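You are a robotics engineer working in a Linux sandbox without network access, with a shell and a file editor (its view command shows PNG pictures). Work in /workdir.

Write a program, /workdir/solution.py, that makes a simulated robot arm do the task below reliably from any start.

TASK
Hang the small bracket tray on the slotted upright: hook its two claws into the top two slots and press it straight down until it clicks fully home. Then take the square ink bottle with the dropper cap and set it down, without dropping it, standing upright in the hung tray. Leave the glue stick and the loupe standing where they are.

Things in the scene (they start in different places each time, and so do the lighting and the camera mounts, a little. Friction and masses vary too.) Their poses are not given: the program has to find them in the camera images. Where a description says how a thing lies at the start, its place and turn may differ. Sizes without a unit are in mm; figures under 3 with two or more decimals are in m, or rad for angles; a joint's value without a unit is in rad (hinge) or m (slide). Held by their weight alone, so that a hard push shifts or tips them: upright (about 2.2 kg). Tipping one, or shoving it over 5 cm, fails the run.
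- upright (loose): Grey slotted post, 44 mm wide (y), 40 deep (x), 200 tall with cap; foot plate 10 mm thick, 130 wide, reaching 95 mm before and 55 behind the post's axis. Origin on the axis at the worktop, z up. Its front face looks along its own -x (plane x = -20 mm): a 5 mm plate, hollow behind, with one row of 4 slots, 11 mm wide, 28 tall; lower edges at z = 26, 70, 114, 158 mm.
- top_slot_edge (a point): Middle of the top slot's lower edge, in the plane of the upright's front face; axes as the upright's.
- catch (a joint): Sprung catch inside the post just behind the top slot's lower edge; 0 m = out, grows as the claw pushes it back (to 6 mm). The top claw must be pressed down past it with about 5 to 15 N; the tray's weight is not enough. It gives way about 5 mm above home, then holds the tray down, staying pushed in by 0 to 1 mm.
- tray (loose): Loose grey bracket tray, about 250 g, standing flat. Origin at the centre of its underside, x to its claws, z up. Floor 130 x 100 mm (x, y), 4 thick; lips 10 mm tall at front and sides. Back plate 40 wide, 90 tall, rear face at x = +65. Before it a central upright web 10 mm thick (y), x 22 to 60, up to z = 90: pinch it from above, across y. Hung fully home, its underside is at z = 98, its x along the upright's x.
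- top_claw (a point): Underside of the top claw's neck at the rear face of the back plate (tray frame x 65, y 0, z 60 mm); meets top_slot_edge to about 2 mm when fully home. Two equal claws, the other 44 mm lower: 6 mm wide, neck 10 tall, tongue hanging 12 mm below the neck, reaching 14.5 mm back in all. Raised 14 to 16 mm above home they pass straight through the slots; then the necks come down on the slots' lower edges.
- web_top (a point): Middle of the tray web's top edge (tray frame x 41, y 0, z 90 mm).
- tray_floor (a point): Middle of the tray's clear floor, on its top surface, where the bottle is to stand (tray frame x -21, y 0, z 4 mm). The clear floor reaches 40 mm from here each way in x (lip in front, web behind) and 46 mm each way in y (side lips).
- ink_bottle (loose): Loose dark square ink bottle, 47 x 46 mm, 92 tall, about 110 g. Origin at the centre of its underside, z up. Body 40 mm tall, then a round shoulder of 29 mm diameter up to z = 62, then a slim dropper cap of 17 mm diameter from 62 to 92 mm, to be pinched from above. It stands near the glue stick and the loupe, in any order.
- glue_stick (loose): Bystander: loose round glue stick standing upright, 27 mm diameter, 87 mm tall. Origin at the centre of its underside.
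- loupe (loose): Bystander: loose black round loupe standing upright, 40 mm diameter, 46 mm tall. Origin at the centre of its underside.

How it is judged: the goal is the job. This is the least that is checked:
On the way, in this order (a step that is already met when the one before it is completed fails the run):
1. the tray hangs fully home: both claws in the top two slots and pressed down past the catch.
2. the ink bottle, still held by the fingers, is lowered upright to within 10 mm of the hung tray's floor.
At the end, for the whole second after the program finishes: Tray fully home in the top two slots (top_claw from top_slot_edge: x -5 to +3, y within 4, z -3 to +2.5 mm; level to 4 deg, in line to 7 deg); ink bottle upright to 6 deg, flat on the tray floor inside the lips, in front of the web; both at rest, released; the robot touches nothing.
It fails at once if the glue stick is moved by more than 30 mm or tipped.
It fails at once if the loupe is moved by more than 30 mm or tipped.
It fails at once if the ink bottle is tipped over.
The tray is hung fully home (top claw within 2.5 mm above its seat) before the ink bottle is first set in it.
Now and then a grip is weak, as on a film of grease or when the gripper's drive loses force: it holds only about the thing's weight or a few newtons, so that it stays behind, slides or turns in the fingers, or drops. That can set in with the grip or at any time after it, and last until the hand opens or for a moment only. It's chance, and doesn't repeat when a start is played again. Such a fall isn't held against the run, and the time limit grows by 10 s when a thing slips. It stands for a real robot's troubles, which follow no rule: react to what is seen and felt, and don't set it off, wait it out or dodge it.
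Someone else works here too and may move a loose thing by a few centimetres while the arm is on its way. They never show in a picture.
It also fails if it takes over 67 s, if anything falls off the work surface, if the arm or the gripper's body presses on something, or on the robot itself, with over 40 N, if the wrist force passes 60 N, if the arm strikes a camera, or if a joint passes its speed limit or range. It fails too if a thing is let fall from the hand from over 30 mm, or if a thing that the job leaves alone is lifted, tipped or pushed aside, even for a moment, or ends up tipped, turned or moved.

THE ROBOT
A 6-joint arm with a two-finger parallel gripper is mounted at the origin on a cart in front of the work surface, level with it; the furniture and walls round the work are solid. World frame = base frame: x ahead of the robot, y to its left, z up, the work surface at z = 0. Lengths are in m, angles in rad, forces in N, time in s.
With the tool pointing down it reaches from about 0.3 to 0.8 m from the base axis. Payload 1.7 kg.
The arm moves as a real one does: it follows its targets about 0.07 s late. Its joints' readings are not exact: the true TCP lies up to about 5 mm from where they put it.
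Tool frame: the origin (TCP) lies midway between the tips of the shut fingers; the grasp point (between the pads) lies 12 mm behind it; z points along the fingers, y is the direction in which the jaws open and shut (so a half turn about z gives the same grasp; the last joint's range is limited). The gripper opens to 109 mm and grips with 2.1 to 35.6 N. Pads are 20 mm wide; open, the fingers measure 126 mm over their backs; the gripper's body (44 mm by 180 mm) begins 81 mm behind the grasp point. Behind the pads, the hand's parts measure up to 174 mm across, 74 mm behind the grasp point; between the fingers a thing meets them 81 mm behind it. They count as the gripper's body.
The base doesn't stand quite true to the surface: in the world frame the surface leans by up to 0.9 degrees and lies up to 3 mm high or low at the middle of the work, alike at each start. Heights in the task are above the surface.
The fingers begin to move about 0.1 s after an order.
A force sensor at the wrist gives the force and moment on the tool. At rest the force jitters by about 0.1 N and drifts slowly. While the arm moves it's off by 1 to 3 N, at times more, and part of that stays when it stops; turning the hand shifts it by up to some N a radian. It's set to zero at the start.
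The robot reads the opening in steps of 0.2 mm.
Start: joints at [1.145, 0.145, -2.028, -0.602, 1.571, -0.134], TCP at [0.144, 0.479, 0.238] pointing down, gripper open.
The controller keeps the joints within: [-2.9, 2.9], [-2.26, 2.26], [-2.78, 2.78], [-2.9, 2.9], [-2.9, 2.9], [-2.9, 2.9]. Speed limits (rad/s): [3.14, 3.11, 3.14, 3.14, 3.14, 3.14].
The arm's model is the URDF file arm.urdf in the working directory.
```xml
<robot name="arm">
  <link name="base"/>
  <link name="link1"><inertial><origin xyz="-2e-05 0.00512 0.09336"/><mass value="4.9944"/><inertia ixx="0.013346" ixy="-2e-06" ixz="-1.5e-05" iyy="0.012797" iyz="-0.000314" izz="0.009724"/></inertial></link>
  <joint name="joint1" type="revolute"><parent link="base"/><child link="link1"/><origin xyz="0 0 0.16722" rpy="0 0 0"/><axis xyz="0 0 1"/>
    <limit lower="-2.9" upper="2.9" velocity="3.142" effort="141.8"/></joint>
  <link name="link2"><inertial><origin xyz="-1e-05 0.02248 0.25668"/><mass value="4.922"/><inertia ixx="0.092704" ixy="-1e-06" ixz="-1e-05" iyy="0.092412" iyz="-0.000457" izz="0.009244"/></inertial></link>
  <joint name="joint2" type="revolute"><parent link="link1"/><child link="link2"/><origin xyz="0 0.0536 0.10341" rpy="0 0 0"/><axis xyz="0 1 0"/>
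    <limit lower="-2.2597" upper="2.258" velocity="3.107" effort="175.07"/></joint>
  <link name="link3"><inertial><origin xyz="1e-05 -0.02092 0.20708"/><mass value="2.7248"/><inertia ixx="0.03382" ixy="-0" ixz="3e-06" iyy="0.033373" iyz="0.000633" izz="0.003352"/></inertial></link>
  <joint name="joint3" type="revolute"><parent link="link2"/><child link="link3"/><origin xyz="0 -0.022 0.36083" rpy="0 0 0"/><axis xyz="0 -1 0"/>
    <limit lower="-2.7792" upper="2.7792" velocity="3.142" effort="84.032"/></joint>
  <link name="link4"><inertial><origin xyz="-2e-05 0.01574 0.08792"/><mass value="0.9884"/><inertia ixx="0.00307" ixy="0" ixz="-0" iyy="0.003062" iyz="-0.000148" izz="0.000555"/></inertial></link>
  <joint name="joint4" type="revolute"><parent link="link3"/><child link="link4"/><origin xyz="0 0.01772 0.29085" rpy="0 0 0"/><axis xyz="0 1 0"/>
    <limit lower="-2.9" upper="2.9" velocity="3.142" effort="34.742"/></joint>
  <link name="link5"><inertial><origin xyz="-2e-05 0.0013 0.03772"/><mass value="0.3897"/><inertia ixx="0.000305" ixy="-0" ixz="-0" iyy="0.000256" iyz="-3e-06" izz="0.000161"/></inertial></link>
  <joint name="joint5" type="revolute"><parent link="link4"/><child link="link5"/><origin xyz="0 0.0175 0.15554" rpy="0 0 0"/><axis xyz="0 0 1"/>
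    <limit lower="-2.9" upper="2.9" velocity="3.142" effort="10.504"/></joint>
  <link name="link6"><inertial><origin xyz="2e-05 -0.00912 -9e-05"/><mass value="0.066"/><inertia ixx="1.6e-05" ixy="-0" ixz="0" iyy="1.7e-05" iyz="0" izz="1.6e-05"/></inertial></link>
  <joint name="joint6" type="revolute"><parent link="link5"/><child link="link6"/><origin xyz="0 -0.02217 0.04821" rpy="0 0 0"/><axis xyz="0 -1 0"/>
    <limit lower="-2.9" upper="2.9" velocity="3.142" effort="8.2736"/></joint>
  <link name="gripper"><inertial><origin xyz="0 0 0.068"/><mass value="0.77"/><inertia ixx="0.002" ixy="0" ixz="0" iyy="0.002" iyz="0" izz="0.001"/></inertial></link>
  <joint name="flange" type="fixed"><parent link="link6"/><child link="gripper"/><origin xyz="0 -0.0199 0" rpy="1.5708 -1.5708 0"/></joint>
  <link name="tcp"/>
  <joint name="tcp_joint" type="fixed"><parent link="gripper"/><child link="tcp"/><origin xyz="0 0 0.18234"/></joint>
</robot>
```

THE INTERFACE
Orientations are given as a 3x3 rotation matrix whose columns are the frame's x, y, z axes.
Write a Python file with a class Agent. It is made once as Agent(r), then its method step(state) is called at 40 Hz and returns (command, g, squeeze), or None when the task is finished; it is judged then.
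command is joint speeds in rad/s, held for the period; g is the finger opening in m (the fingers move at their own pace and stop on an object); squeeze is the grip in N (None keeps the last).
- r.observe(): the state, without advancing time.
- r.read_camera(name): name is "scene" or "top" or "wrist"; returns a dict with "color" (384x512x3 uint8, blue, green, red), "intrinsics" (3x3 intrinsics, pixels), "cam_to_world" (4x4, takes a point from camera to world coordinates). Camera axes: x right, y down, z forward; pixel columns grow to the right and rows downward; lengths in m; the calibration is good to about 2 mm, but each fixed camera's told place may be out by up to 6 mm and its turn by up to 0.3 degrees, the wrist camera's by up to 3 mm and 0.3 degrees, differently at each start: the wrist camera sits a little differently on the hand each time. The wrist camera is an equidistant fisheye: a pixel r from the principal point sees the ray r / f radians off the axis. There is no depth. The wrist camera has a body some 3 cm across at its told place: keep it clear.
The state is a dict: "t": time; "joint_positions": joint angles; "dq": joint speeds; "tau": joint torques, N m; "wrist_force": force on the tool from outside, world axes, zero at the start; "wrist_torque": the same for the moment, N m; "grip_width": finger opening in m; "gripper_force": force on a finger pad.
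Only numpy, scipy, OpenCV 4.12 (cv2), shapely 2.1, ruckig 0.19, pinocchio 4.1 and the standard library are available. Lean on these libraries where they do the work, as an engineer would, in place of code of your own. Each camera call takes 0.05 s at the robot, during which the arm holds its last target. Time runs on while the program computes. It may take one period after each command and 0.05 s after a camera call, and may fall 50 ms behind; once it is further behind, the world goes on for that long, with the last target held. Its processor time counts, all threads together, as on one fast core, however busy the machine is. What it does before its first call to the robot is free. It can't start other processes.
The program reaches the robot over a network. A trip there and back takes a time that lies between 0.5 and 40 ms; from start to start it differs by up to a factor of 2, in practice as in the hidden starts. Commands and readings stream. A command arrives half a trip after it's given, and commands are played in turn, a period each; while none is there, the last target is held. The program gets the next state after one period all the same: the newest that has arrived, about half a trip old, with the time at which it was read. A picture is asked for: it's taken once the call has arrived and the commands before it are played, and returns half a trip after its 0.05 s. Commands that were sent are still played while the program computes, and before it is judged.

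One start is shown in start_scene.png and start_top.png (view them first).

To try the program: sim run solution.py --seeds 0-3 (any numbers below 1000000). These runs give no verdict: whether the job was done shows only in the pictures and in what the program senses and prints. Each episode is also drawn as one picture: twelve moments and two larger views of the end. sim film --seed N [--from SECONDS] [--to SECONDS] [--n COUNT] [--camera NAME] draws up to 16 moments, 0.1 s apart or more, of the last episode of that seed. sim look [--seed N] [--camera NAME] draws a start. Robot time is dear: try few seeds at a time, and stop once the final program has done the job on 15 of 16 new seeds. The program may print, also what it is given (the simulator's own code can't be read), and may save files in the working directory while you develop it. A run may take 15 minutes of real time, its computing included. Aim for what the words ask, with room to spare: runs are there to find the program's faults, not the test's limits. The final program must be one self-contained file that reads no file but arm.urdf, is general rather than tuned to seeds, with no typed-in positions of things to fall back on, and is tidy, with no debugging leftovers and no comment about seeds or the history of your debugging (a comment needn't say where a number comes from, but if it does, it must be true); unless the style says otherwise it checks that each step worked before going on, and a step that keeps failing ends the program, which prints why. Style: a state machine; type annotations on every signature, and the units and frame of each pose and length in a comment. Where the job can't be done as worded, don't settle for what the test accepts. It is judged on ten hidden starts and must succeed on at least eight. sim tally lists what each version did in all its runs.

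View /workdir/start_scene.png

View /workdir/start_top.png

```bash
cd /workdir; ls -la; cat arm.urdf | head -50; sim --help; sim run --help; nproc; python3 -V
```

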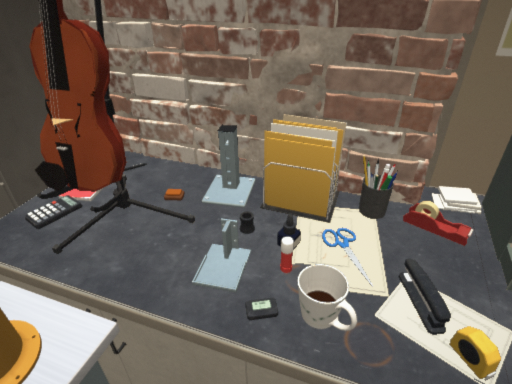

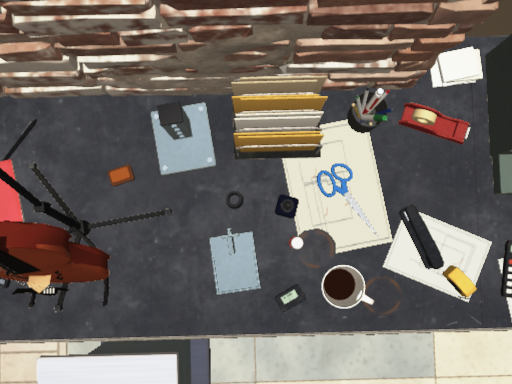

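```text
total 544
drwxr-xr-x  3 agent agent   4096 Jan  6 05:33 .
drwxr-xr-x 23 root  root    4096 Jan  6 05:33 ..
-rw-r--r--  1 agent agent   3046 Jan  1  1970 arm.urdf
drwxr-xr-x  2 agent agent   4096 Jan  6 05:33 pics
-rw-r--r--  1 agent agent 284094 Jan  1  1970 start_scene.png
-rw-r--r--  1 agent agent 253091 Jan  1  1970 start_top.png
<robot name="arm">
  <link name="base"/>
  <link name="link1"><inertial><origin xyz="-2e-05 0.00512 0.09336"/><mass value="4.9944"/><inertia ixx="0.013346" ixy="-2e-06" ixz="-1.5e-05" iyy="0.012797" iyz="-0.000314" izz="0.009724"/></inertial></link>
  <joint name="joint1" type="revolute"><parent link="base"/><child link="link1"/><origin xyz="0 0 0.16722" rpy="0 0 0"/><axis xyz="0 0 1"/>
    <limit lower="-2.9" upper="2.9" velocity="3.142" effort="141.8"/></joint>
  <link name="link2"><inertial><origin xyz="-1e-05 0.02248 0.25668"/><mass value="4.922"/><inertia ixx="0.092704" ixy="-1e-06" ixz="-1e-05" iyy="0.092412" iyz="-0.000457" izz="0.009244"/></inertial></link>
  <joint name="joint2" type="revolute"><parent link="link1"/><child link="link2"/><origin xyz="0 0.0536 0.10341" rpy="0 0 0"/><axis xyz="0 1 0"/>
    <limit lower="-2.2597" upper="2.258" velocity="3.107" effort="175.07"/></joint>
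  <link name="link3"><inertial><origin xyz="1e-05 -0.02092 0.20708"/><mass value="2.7248"/><inertia ixx="0.03382" ixy="-0" ixz="3e-06" iyy="0.033373" iyz="0.000633" izz="0.003352"/></inertial></link>
  <joint name="joint3" type="revolute"><parent link="link2"/><child link="link3"/><origin xyz="0 -0.022 0.36083" rpy="0 0 0"/><axis xyz="0 -1 0"/>
    <limit lower="-2.7792" upper="2.7792" velocity="3.142" effort="84.032"/></joint>
  <link name="link4"><inertial><origin xyz="-2e-05 0.01574 0.08792"/><mass value="0.9884"/><inertia ixx="0.00307" ixy="0" ixz="-0" iyy="0.003062" iyz="-0.000148" izz="0.000555"/></inertial></link>
  <joint name="joint4" type="revolute"><parent link="link3"/><child link="link4"/><origin xyz="0 0.01772 0.29085" rpy="0 0 0"/><axis xyz="0 1 0"/>
    <limit lower="-2.9" upper="2.9" velocity="3.142" effort="34.742"/></joint>
  <link name="link5"><inertial><origin xyz="-2e-05 0.0013 0.03772"/><mass value="0.3897"/><inertia ixx="0.000305" ixy="-0" ixz="-0" iyy="0.000256" iyz="-3e-06" izz="0.000161"/></inertial></link>
  <joint name="joint5" type="revolute"><parent link="link4"/><child link="link5"/><origin xyz="0 0.0175 0.15554" rpy="0 0 0"/><axis xyz="0 0 1"/>
    <limit lower="-2.9" upper="2.9" velocity="3.142" effort="10.504"/></joint>
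  <link name="link6"><inertial><origin xyz="2e-05 -0.00912 -9e-05"/><mass value="0.066"/><inertia ixx="1.6e-05" ixy="-0" ixz="0" iyy="1.7e-05" iyz="0" izz="1.6e-05"/></inertial></link>
  <joint name="joint6" type="revolute"><parent link="link5"/><child link="link6"/><origin xyz="0 -0.02217 0.04821" rpy="0 0 0"/><axis xyz="0 -1 0"/>
    <limit lower="-2.9" upper="2.9" velocity="3.142" effort="8.2736"/></joint>
  <link name="gripper"><inertial><origin xyz="0 0 0.068"/><mass value="0.77"/><inertia ixx="0.002" ixy="0" ixz="0" iyy="0.002" iyz="0" izz="0.001"/></inertial></link>
  <joint name="flange" type="fixed"><parent link="link6"/><child link="gripper"/><origin xyz="0 -0.0199 0" rpy="1.5708 -1.5708 0"/></joint>
  <link name="tcp"/>
  <joint name="tcp_joint" type="fixed"><parent link="gripper"/><child link="tcp"/><origin xyz="0 0 0.18234"/></joint>
</robot>usage: sim [-h] {run,look,film,tally} ...

positional arguments:
  {run,look,film,tally}

options:
  -h, --help            show this help message and exit
usage: sim run [-h] [--seeds SEEDS] [--film] program

positional arguments:
  program

options:
  -h, --help     show this help message and exit
  --seeds SEEDS
  --film
4
Python 3.13.15
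```

```bash
cd /workdir; sim look --help; sim film --help; for s in 1 2 3; do sim look --seed $s; done; sim look --seed 1 --camera wrist; ls pics; sim tally
```

```text
usage: sim look [-h] [--seed SEED] [--camera CAMERA]

options:
  -h, --help       show this help message and exit
  --seed SEED
  --camera CAMERA
usage: sim film [-h] [--seed SEED] [--from START] [--to STOP] [--n N]
                [--camera CAMERA]

options:
  -h, --help       show this help message and exit
  --seed SEED
  --from START
  --to STOP
  --n N
  --camera CAMERA
picture: /workdir/pics/look_1.png
picture: /workdir/pics/look_2.png
picture: /workdir/pics/look_3.png
picture: /workdir/pics/look_4.png
look_1.png
look_2.png
look_3.png
look_4.png
no runs yet
```

View /workdir/pics/look_1.png

View /workdir/pics/look_2.png

View /workdir/pics/look_3.png

View /workdir/pics/look_4.png

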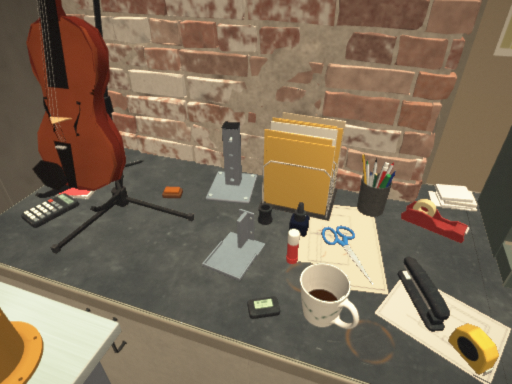

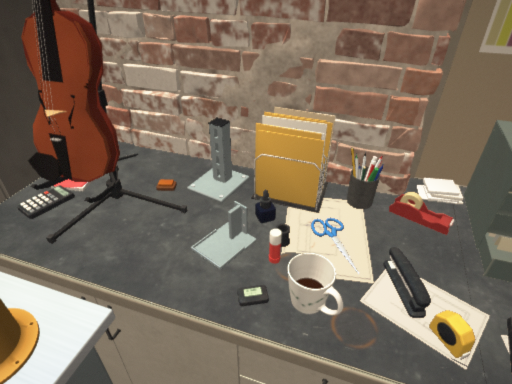

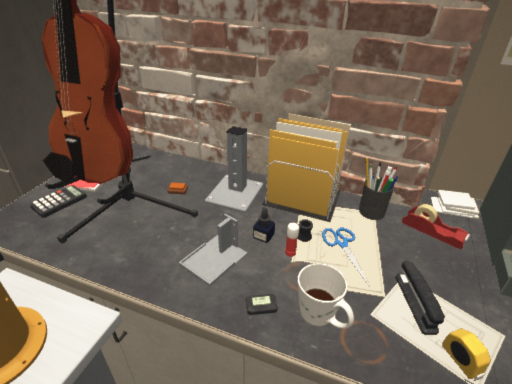

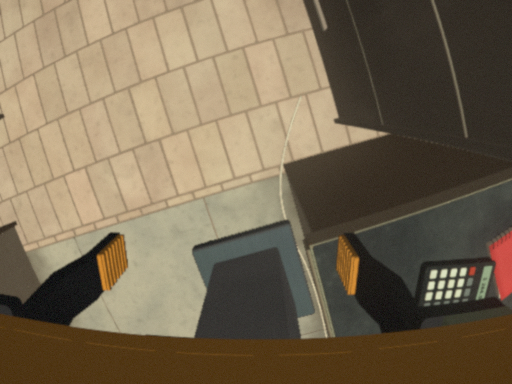

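```bash
cd /workdir; mkdir -p data; cat > cap.py <<'E'
import numpy as np, pickle, time, os
class Agent:
    def __init__(s,r):
        s.r=r
    def step(s,st):
        d={n:s.r.read_camera(n) for n in ('scene','top','wrist')}
        d['state']=st
        k=len(os.listdir('data'))
        pickle.dump(d,open(f'data/s{time.time():.3f}.pkl','wb'))
        np.set_printoptions(precision=4,suppress=True)
        print(st)
        for n in ('scene','top','wrist'): print(n,d[n].keys(),d[n]['intrinsics'],d[n]['cam_to_world'])
        return None
E
time sim run cap.py --seeds 0-1; ls data pics
```

```text
seed 0: ran (1.45 s)
  peaks (forces smoothed over 0.04 s; joint_speed as a share of its limit): {'wrist_N': 0.02, 'joint_speed': 0.0}
  printed:
    {'t': 0.0, 'joint_positions': array([ 1.145 ,  0.1456, -2.0291, -0.6019,  1.5708, -0.134 ]), 'dq': array([ 0.0003, -0.0004, -0.0001, -0.0003, -0.0004,  0.0001]), 'tau': array([ -0.0785, -17.2125,  13.0579,  -3.1909,  -0.0043,   0.0071]), 'wrist_force': array([0., 0., 0.]), 'wrist_torque': array([-0.0001, -0.0012,  0.0007]), 'gripper_force': 0.0, 'grip_width': 0.108735}
    scene dict_keys(['color', 'intrinsics', 'cam_to_world']) [[345.0268   0.     256.5986]
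     [  0.     345.0268 190.6692]
     [  0.       0.       1.    ]] [[ 0.3087 -0.5674  0.7634 -0.1546]
     [-0.9508 -0.1607  0.265  -0.5705]
     [-0.0277 -0.8076 -0.5891  0.6002]
     [ 0.      0.      0.      1.    ]]
    top dict_keys(['color', 'intrinsics', 'cam_to_world']) [[622.6253   0.     255.228 ]
     [  0.     622.6253 198.8757]
     [  0.       0.       1.    ]] [[ 0.0027 -0.999   0.0453  0.4464]
     [-1.     -0.0028 -0.0023 -0.3148]
     [ 0.0025 -0.0453 -0.999   1.4272]
     [ 0.      0.      0.      1.    ]]
    wrist dict_keys(['color', 'intrinsics', 'cam_to_world']) [[351.0315   0.     259.147 ]
     [  0.     351.0315 196.0665]
     [  0.       0.       1.    ]] [[ 0.958  -0.2777 -0.0719  0.1762]
     [-0.2869 -0.9289 -0.2341  0.5392]
     [-0.0018  0.2449 -0.9696  0.3996]
     [ 0.      0.      0.      1.    ]]
seed 1: ran (1.45 s)
  peaks (forces smoothed over 0.04 s; joint_speed as a share of its limit): {'wrist_N': 0.02, 'joint_speed': 0.0}
  printed:
    {'t': 0.0, 'joint_positions': array([ 1.145 ,  0.1456, -2.0291, -0.6019,  1.5708, -0.134 ]), 'dq': array([-0.0002, -0.0001,  0.    , -0.    ,  0.0009,  0.0007]), 'tau': array([ -0.0747, -17.2357,  13.0666,  -3.1883,   0.0152,   0.0165]), 'wrist_force': array([0., 0., 0.]), 'wrist_torque': array([0.0135, 0.009 , 0.0051]), 'gripper_force': 0.0, 'grip_width': 0.108735}
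    scene dict_keys(['color', 'intrinsics', 'cam_to_world']) [[345.0268   0.     256.5986]
     [  0.     345.0268 190.6692]
     [  0.       0.       1.    ]] [[ 0.3284 -0.5507  0.7674 -0.1384]
     [-0.9445 -0.187   0.27   -0.5521]
     [-0.0052 -0.8135 -0.5815  0.6028]
     [ 0.      0.      0.      1.    ]]
    top dict_keys(['color', 'intrinsics', 'cam_to_world']) [[622.6253   0.     255.228 ]
     [  0.     622.6253 198.8757]
     [  0.       0.       1.    ]] [[-0.0193 -0.9996  0.0207  0.4462]
     [-0.9998  0.0191 -0.0075 -0.3255]
     [ 0.0072 -0.0208 -0.9998  1.4228]
     [ 0.      0.      0.      1.    ]]
    wrist dict_keys(['color', 'intrinsics', 'cam_to_world']) [[351.0315   0.     259.147 ]
     [  0.     351.0315 196.0665]
     [  0.       0.       1.    ]] [[ 0.958  -0.2777 -0.0719  0.1762]
     [-0.2869 -0.9289 -0.2341  0.5392]
     [-0.0018  0.2449 -0.9696  0.3996]
     [ 0.      0.      0.      1.    ]]
2 run
data:
s1799213643.710.pkl
s1799213644.426.pkl

pics:
look_1.png
look_2.png
look_3.png
look_4.png

real	0m2.437s
user	0m0.021s
sys	0m0.004s
```

```bash
cd /workdir; sim run cap.py --seeds 2-15 >/dev/null; ls data | wc -l; cat > v.py <<'E'
import pickle,glob,cv2,numpy as np
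fs=sorted(glob.glob('data/s*.pkl'))
D=[pickle.load(open(f,'rb')) for f in fs]
def ortho(c,x0=0.2,x1=0.85,y0=-0.55,y1=0.1,res=0.0015,z=0):
    X,Y=np.meshgrid(np.arange(x1,x0,-res),np.arange(y1,y0,-res),indexing='ij')
    P=np.stack([X,Y,0*X+z,1+0*X],-1)@np.linalg.inv(c['cam_to_world']).T
    K=c['intrinsics'];u=K[0,0]*P[...,0]/P[...,2]+K[0,2];v=K[1,1]*P[...,1]/P[...,2]+K[1,2]
    return cv2.remap(c['color'],u.astype('f4'),v.astype('f4'),cv2.INTER_CUBIC)
ims=[ortho(d['top']) for d in D]
cv2.imwrite('pics/a.png',np.vstack([np.hstack(ims[i*4:i*4+4]) for i in range(4)]))
ims=[cv2.resize(d['scene']['color'][100:310,150:350],None,fx=2.2,fy=2.2,interpolation=cv2.INTER_CUBIC) for d in D]
cv2.imwrite('pics/b.png',np.vstack([np.hstack(ims[i*4:i*4+4]) for i in range(4)]))
E
python3 v.py
```

View /workdir/pics/a.png

View /workdir/pics/b.png

```text
16
```

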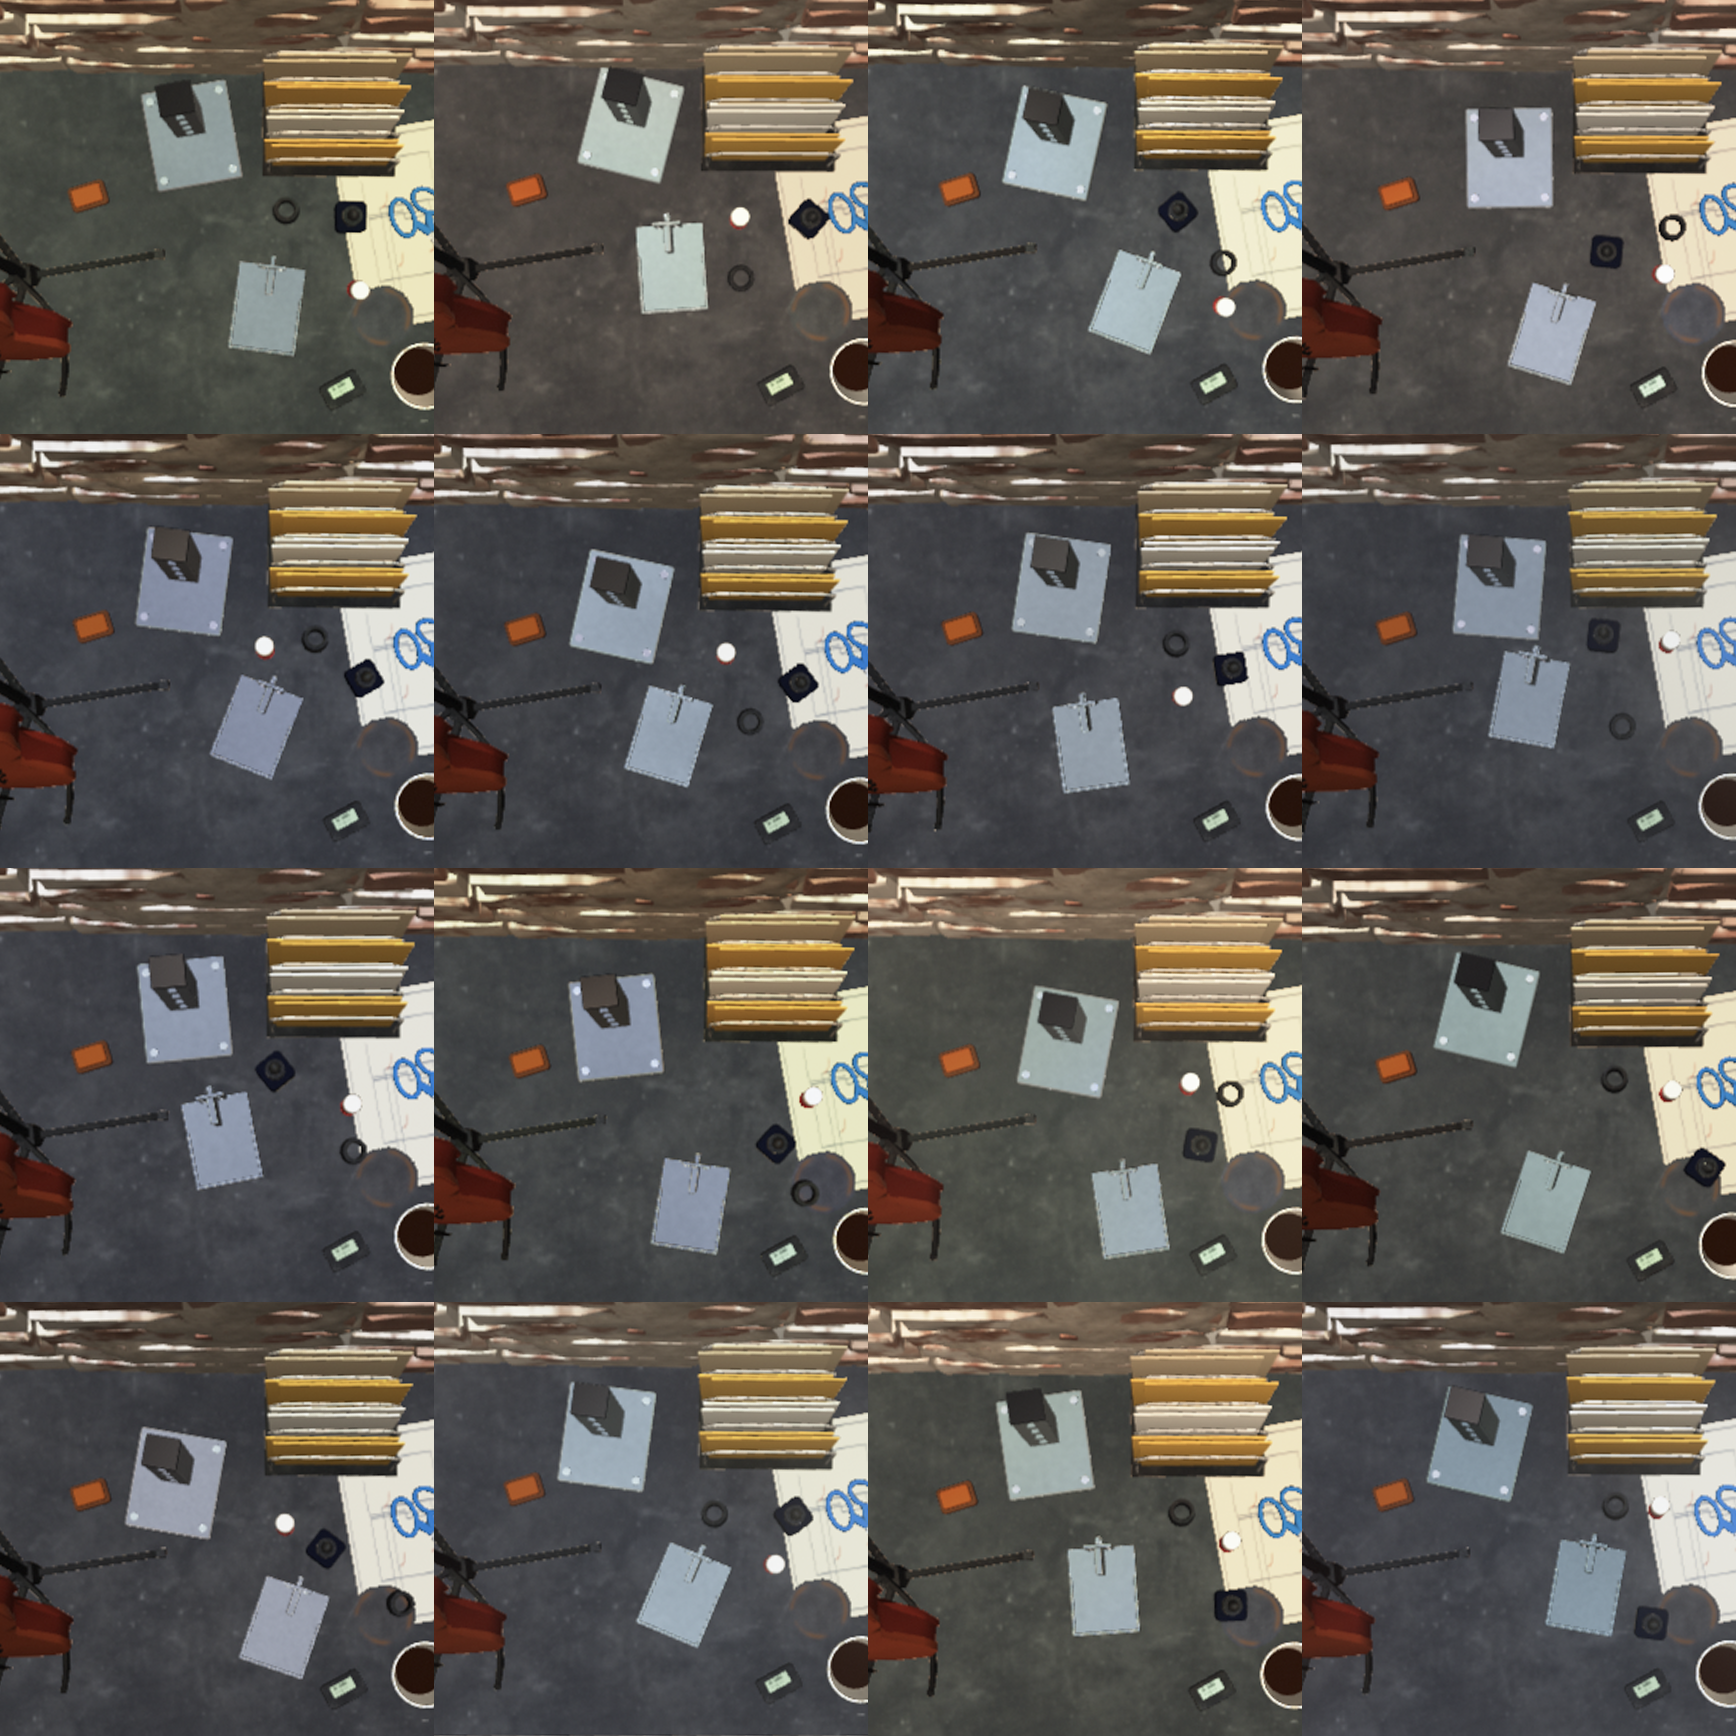

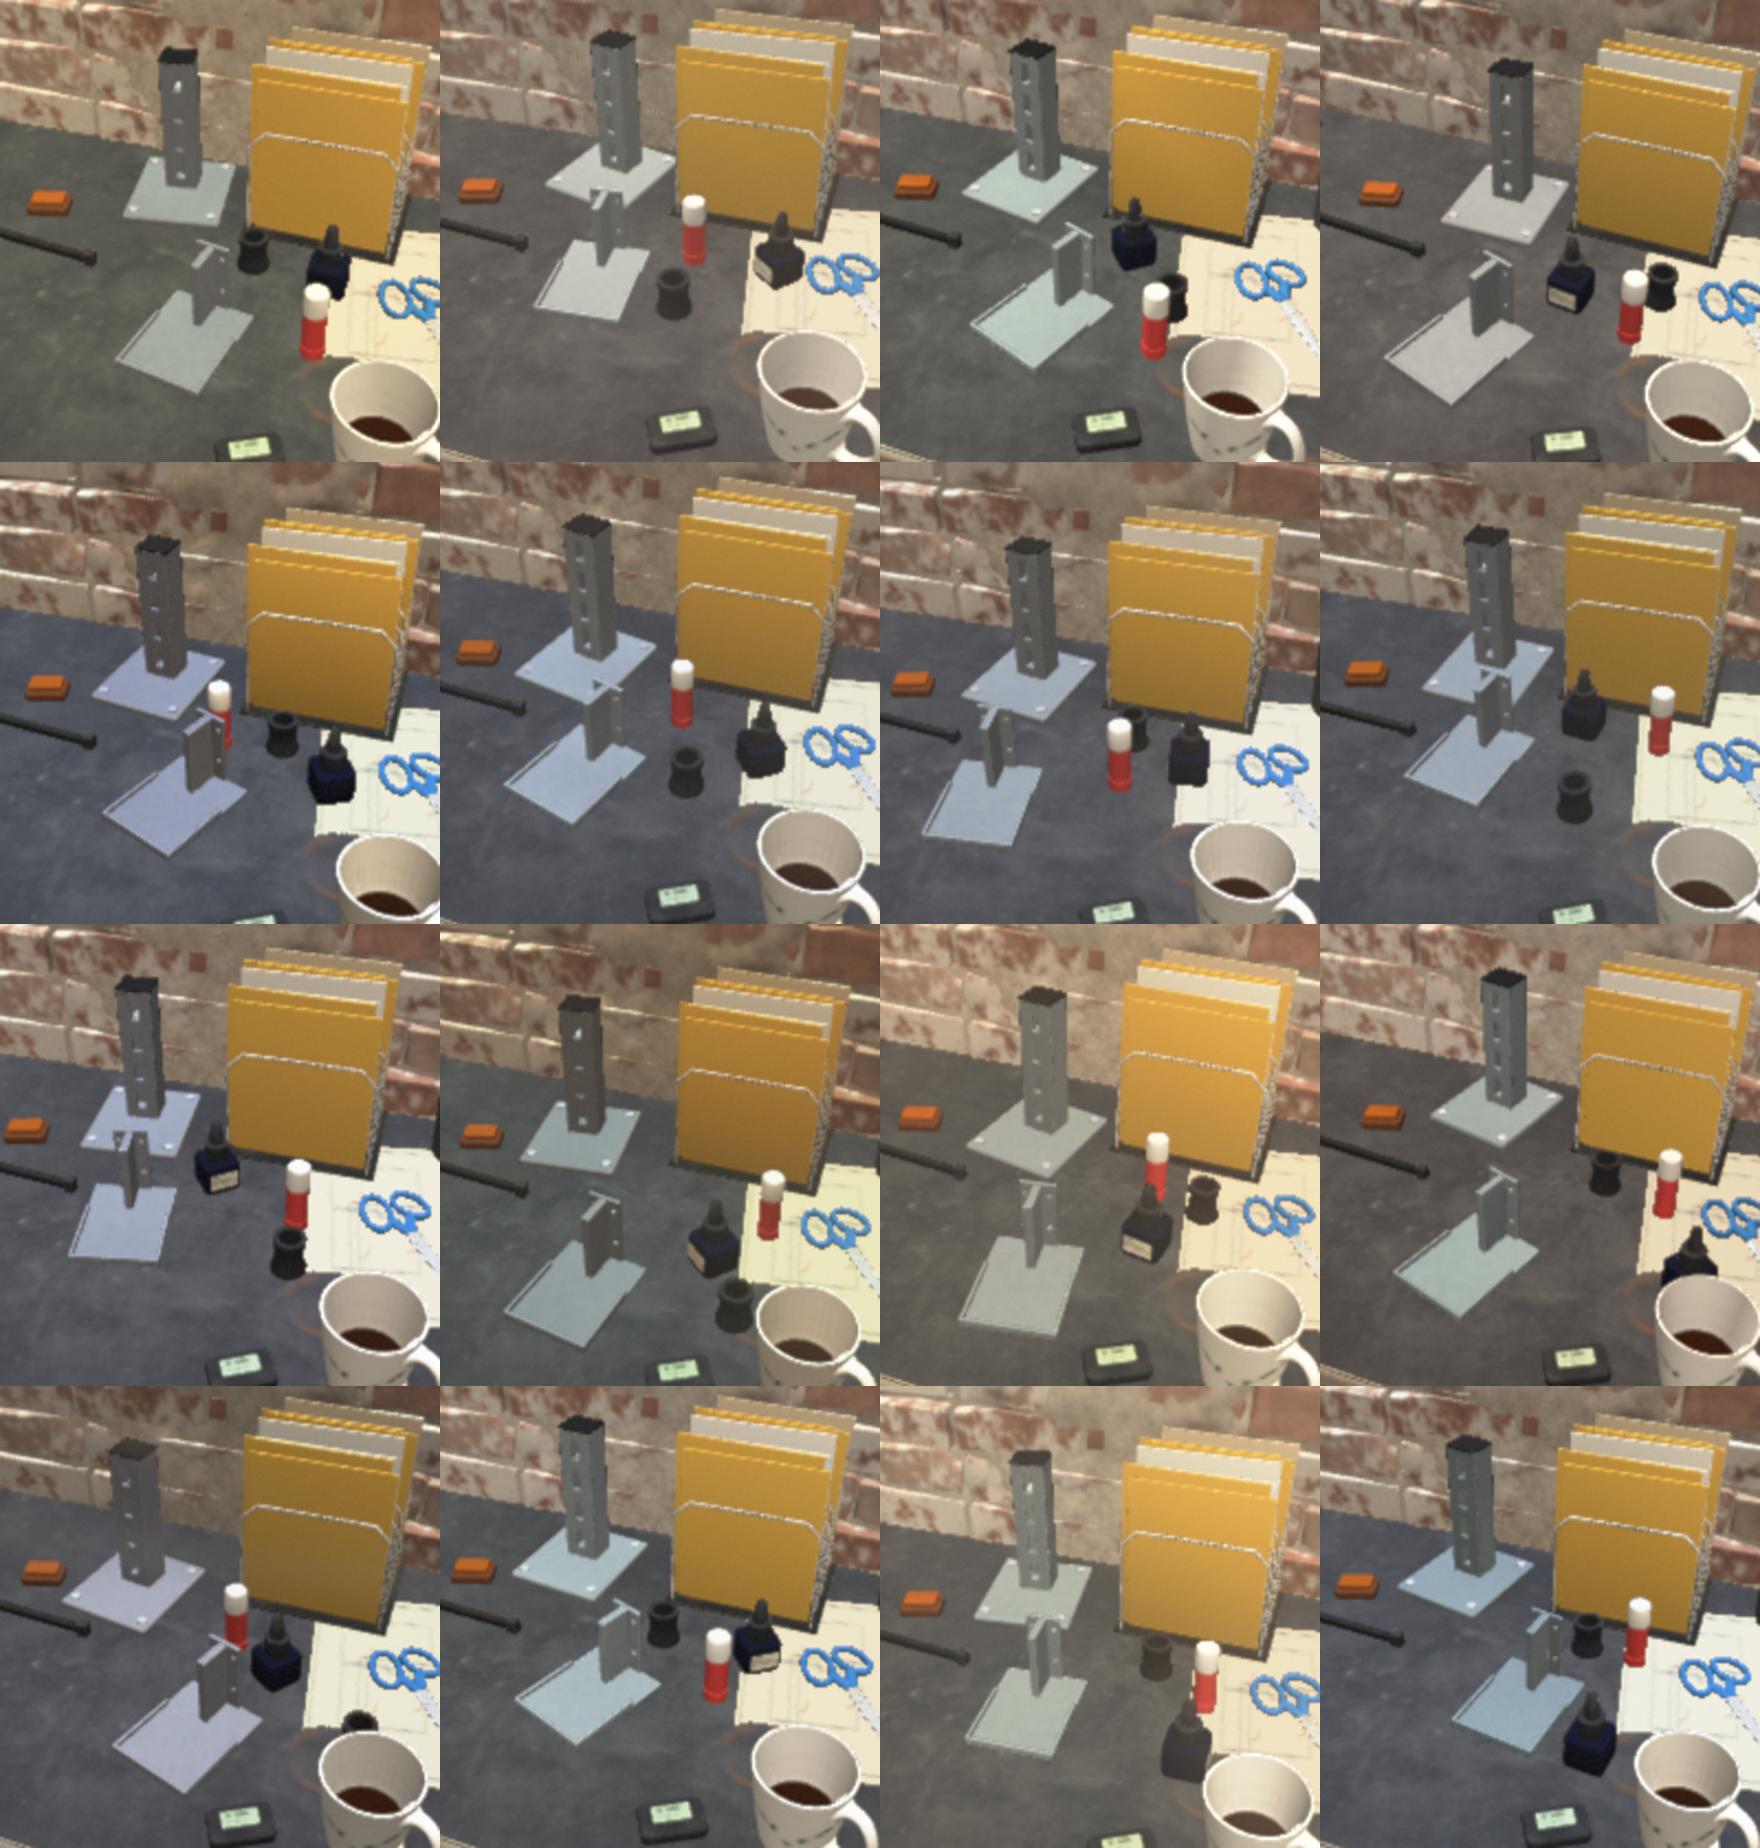

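```bash
cd /workdir; cat > v2.py <<'E'
import pickle,glob,cv2,numpy as np
fs=sorted(glob.glob('data/s*.pkl'))
d=pickle.load(open(fs[2],'rb'))
def proj(c,P):
    P=(np.asarray(P)-c['cam_to_world'][:3,3])@c['cam_to_world'][:3,:3];K=c['intrinsics']
    return P[...,:2]/P[...,2:]*K[0,0]+K[:2,2]
o=[]
for n in('scene','top'):
    c=d[n];im=cv2.resize(c['color'],None,fx=3,fy=3,interpolation=cv2.INTER_CUBIC)
    im=(255*(im/255.)**0.7).astype('u1')
    for x in np.arange(0.2,0.81,.1):
        for y in np.arange(-.7,.41,.1):
            p=(proj(c,[x,y,0])*3+1).astype(int);cv2.circle(im,tuple(p),3,(0,255,0),-1);cv2.putText(im,f'{x:.1f},{y:.1f}',tuple(p),0,.4,(0,255,255))
    o.append(im)
cv2.imwrite('pics/a.png',o[0]);cv2.imwrite('pics/b.png',o[1])
E
python3 v2.py
```

View /workdir/pics/a.png

View /workdir/pics/b.png

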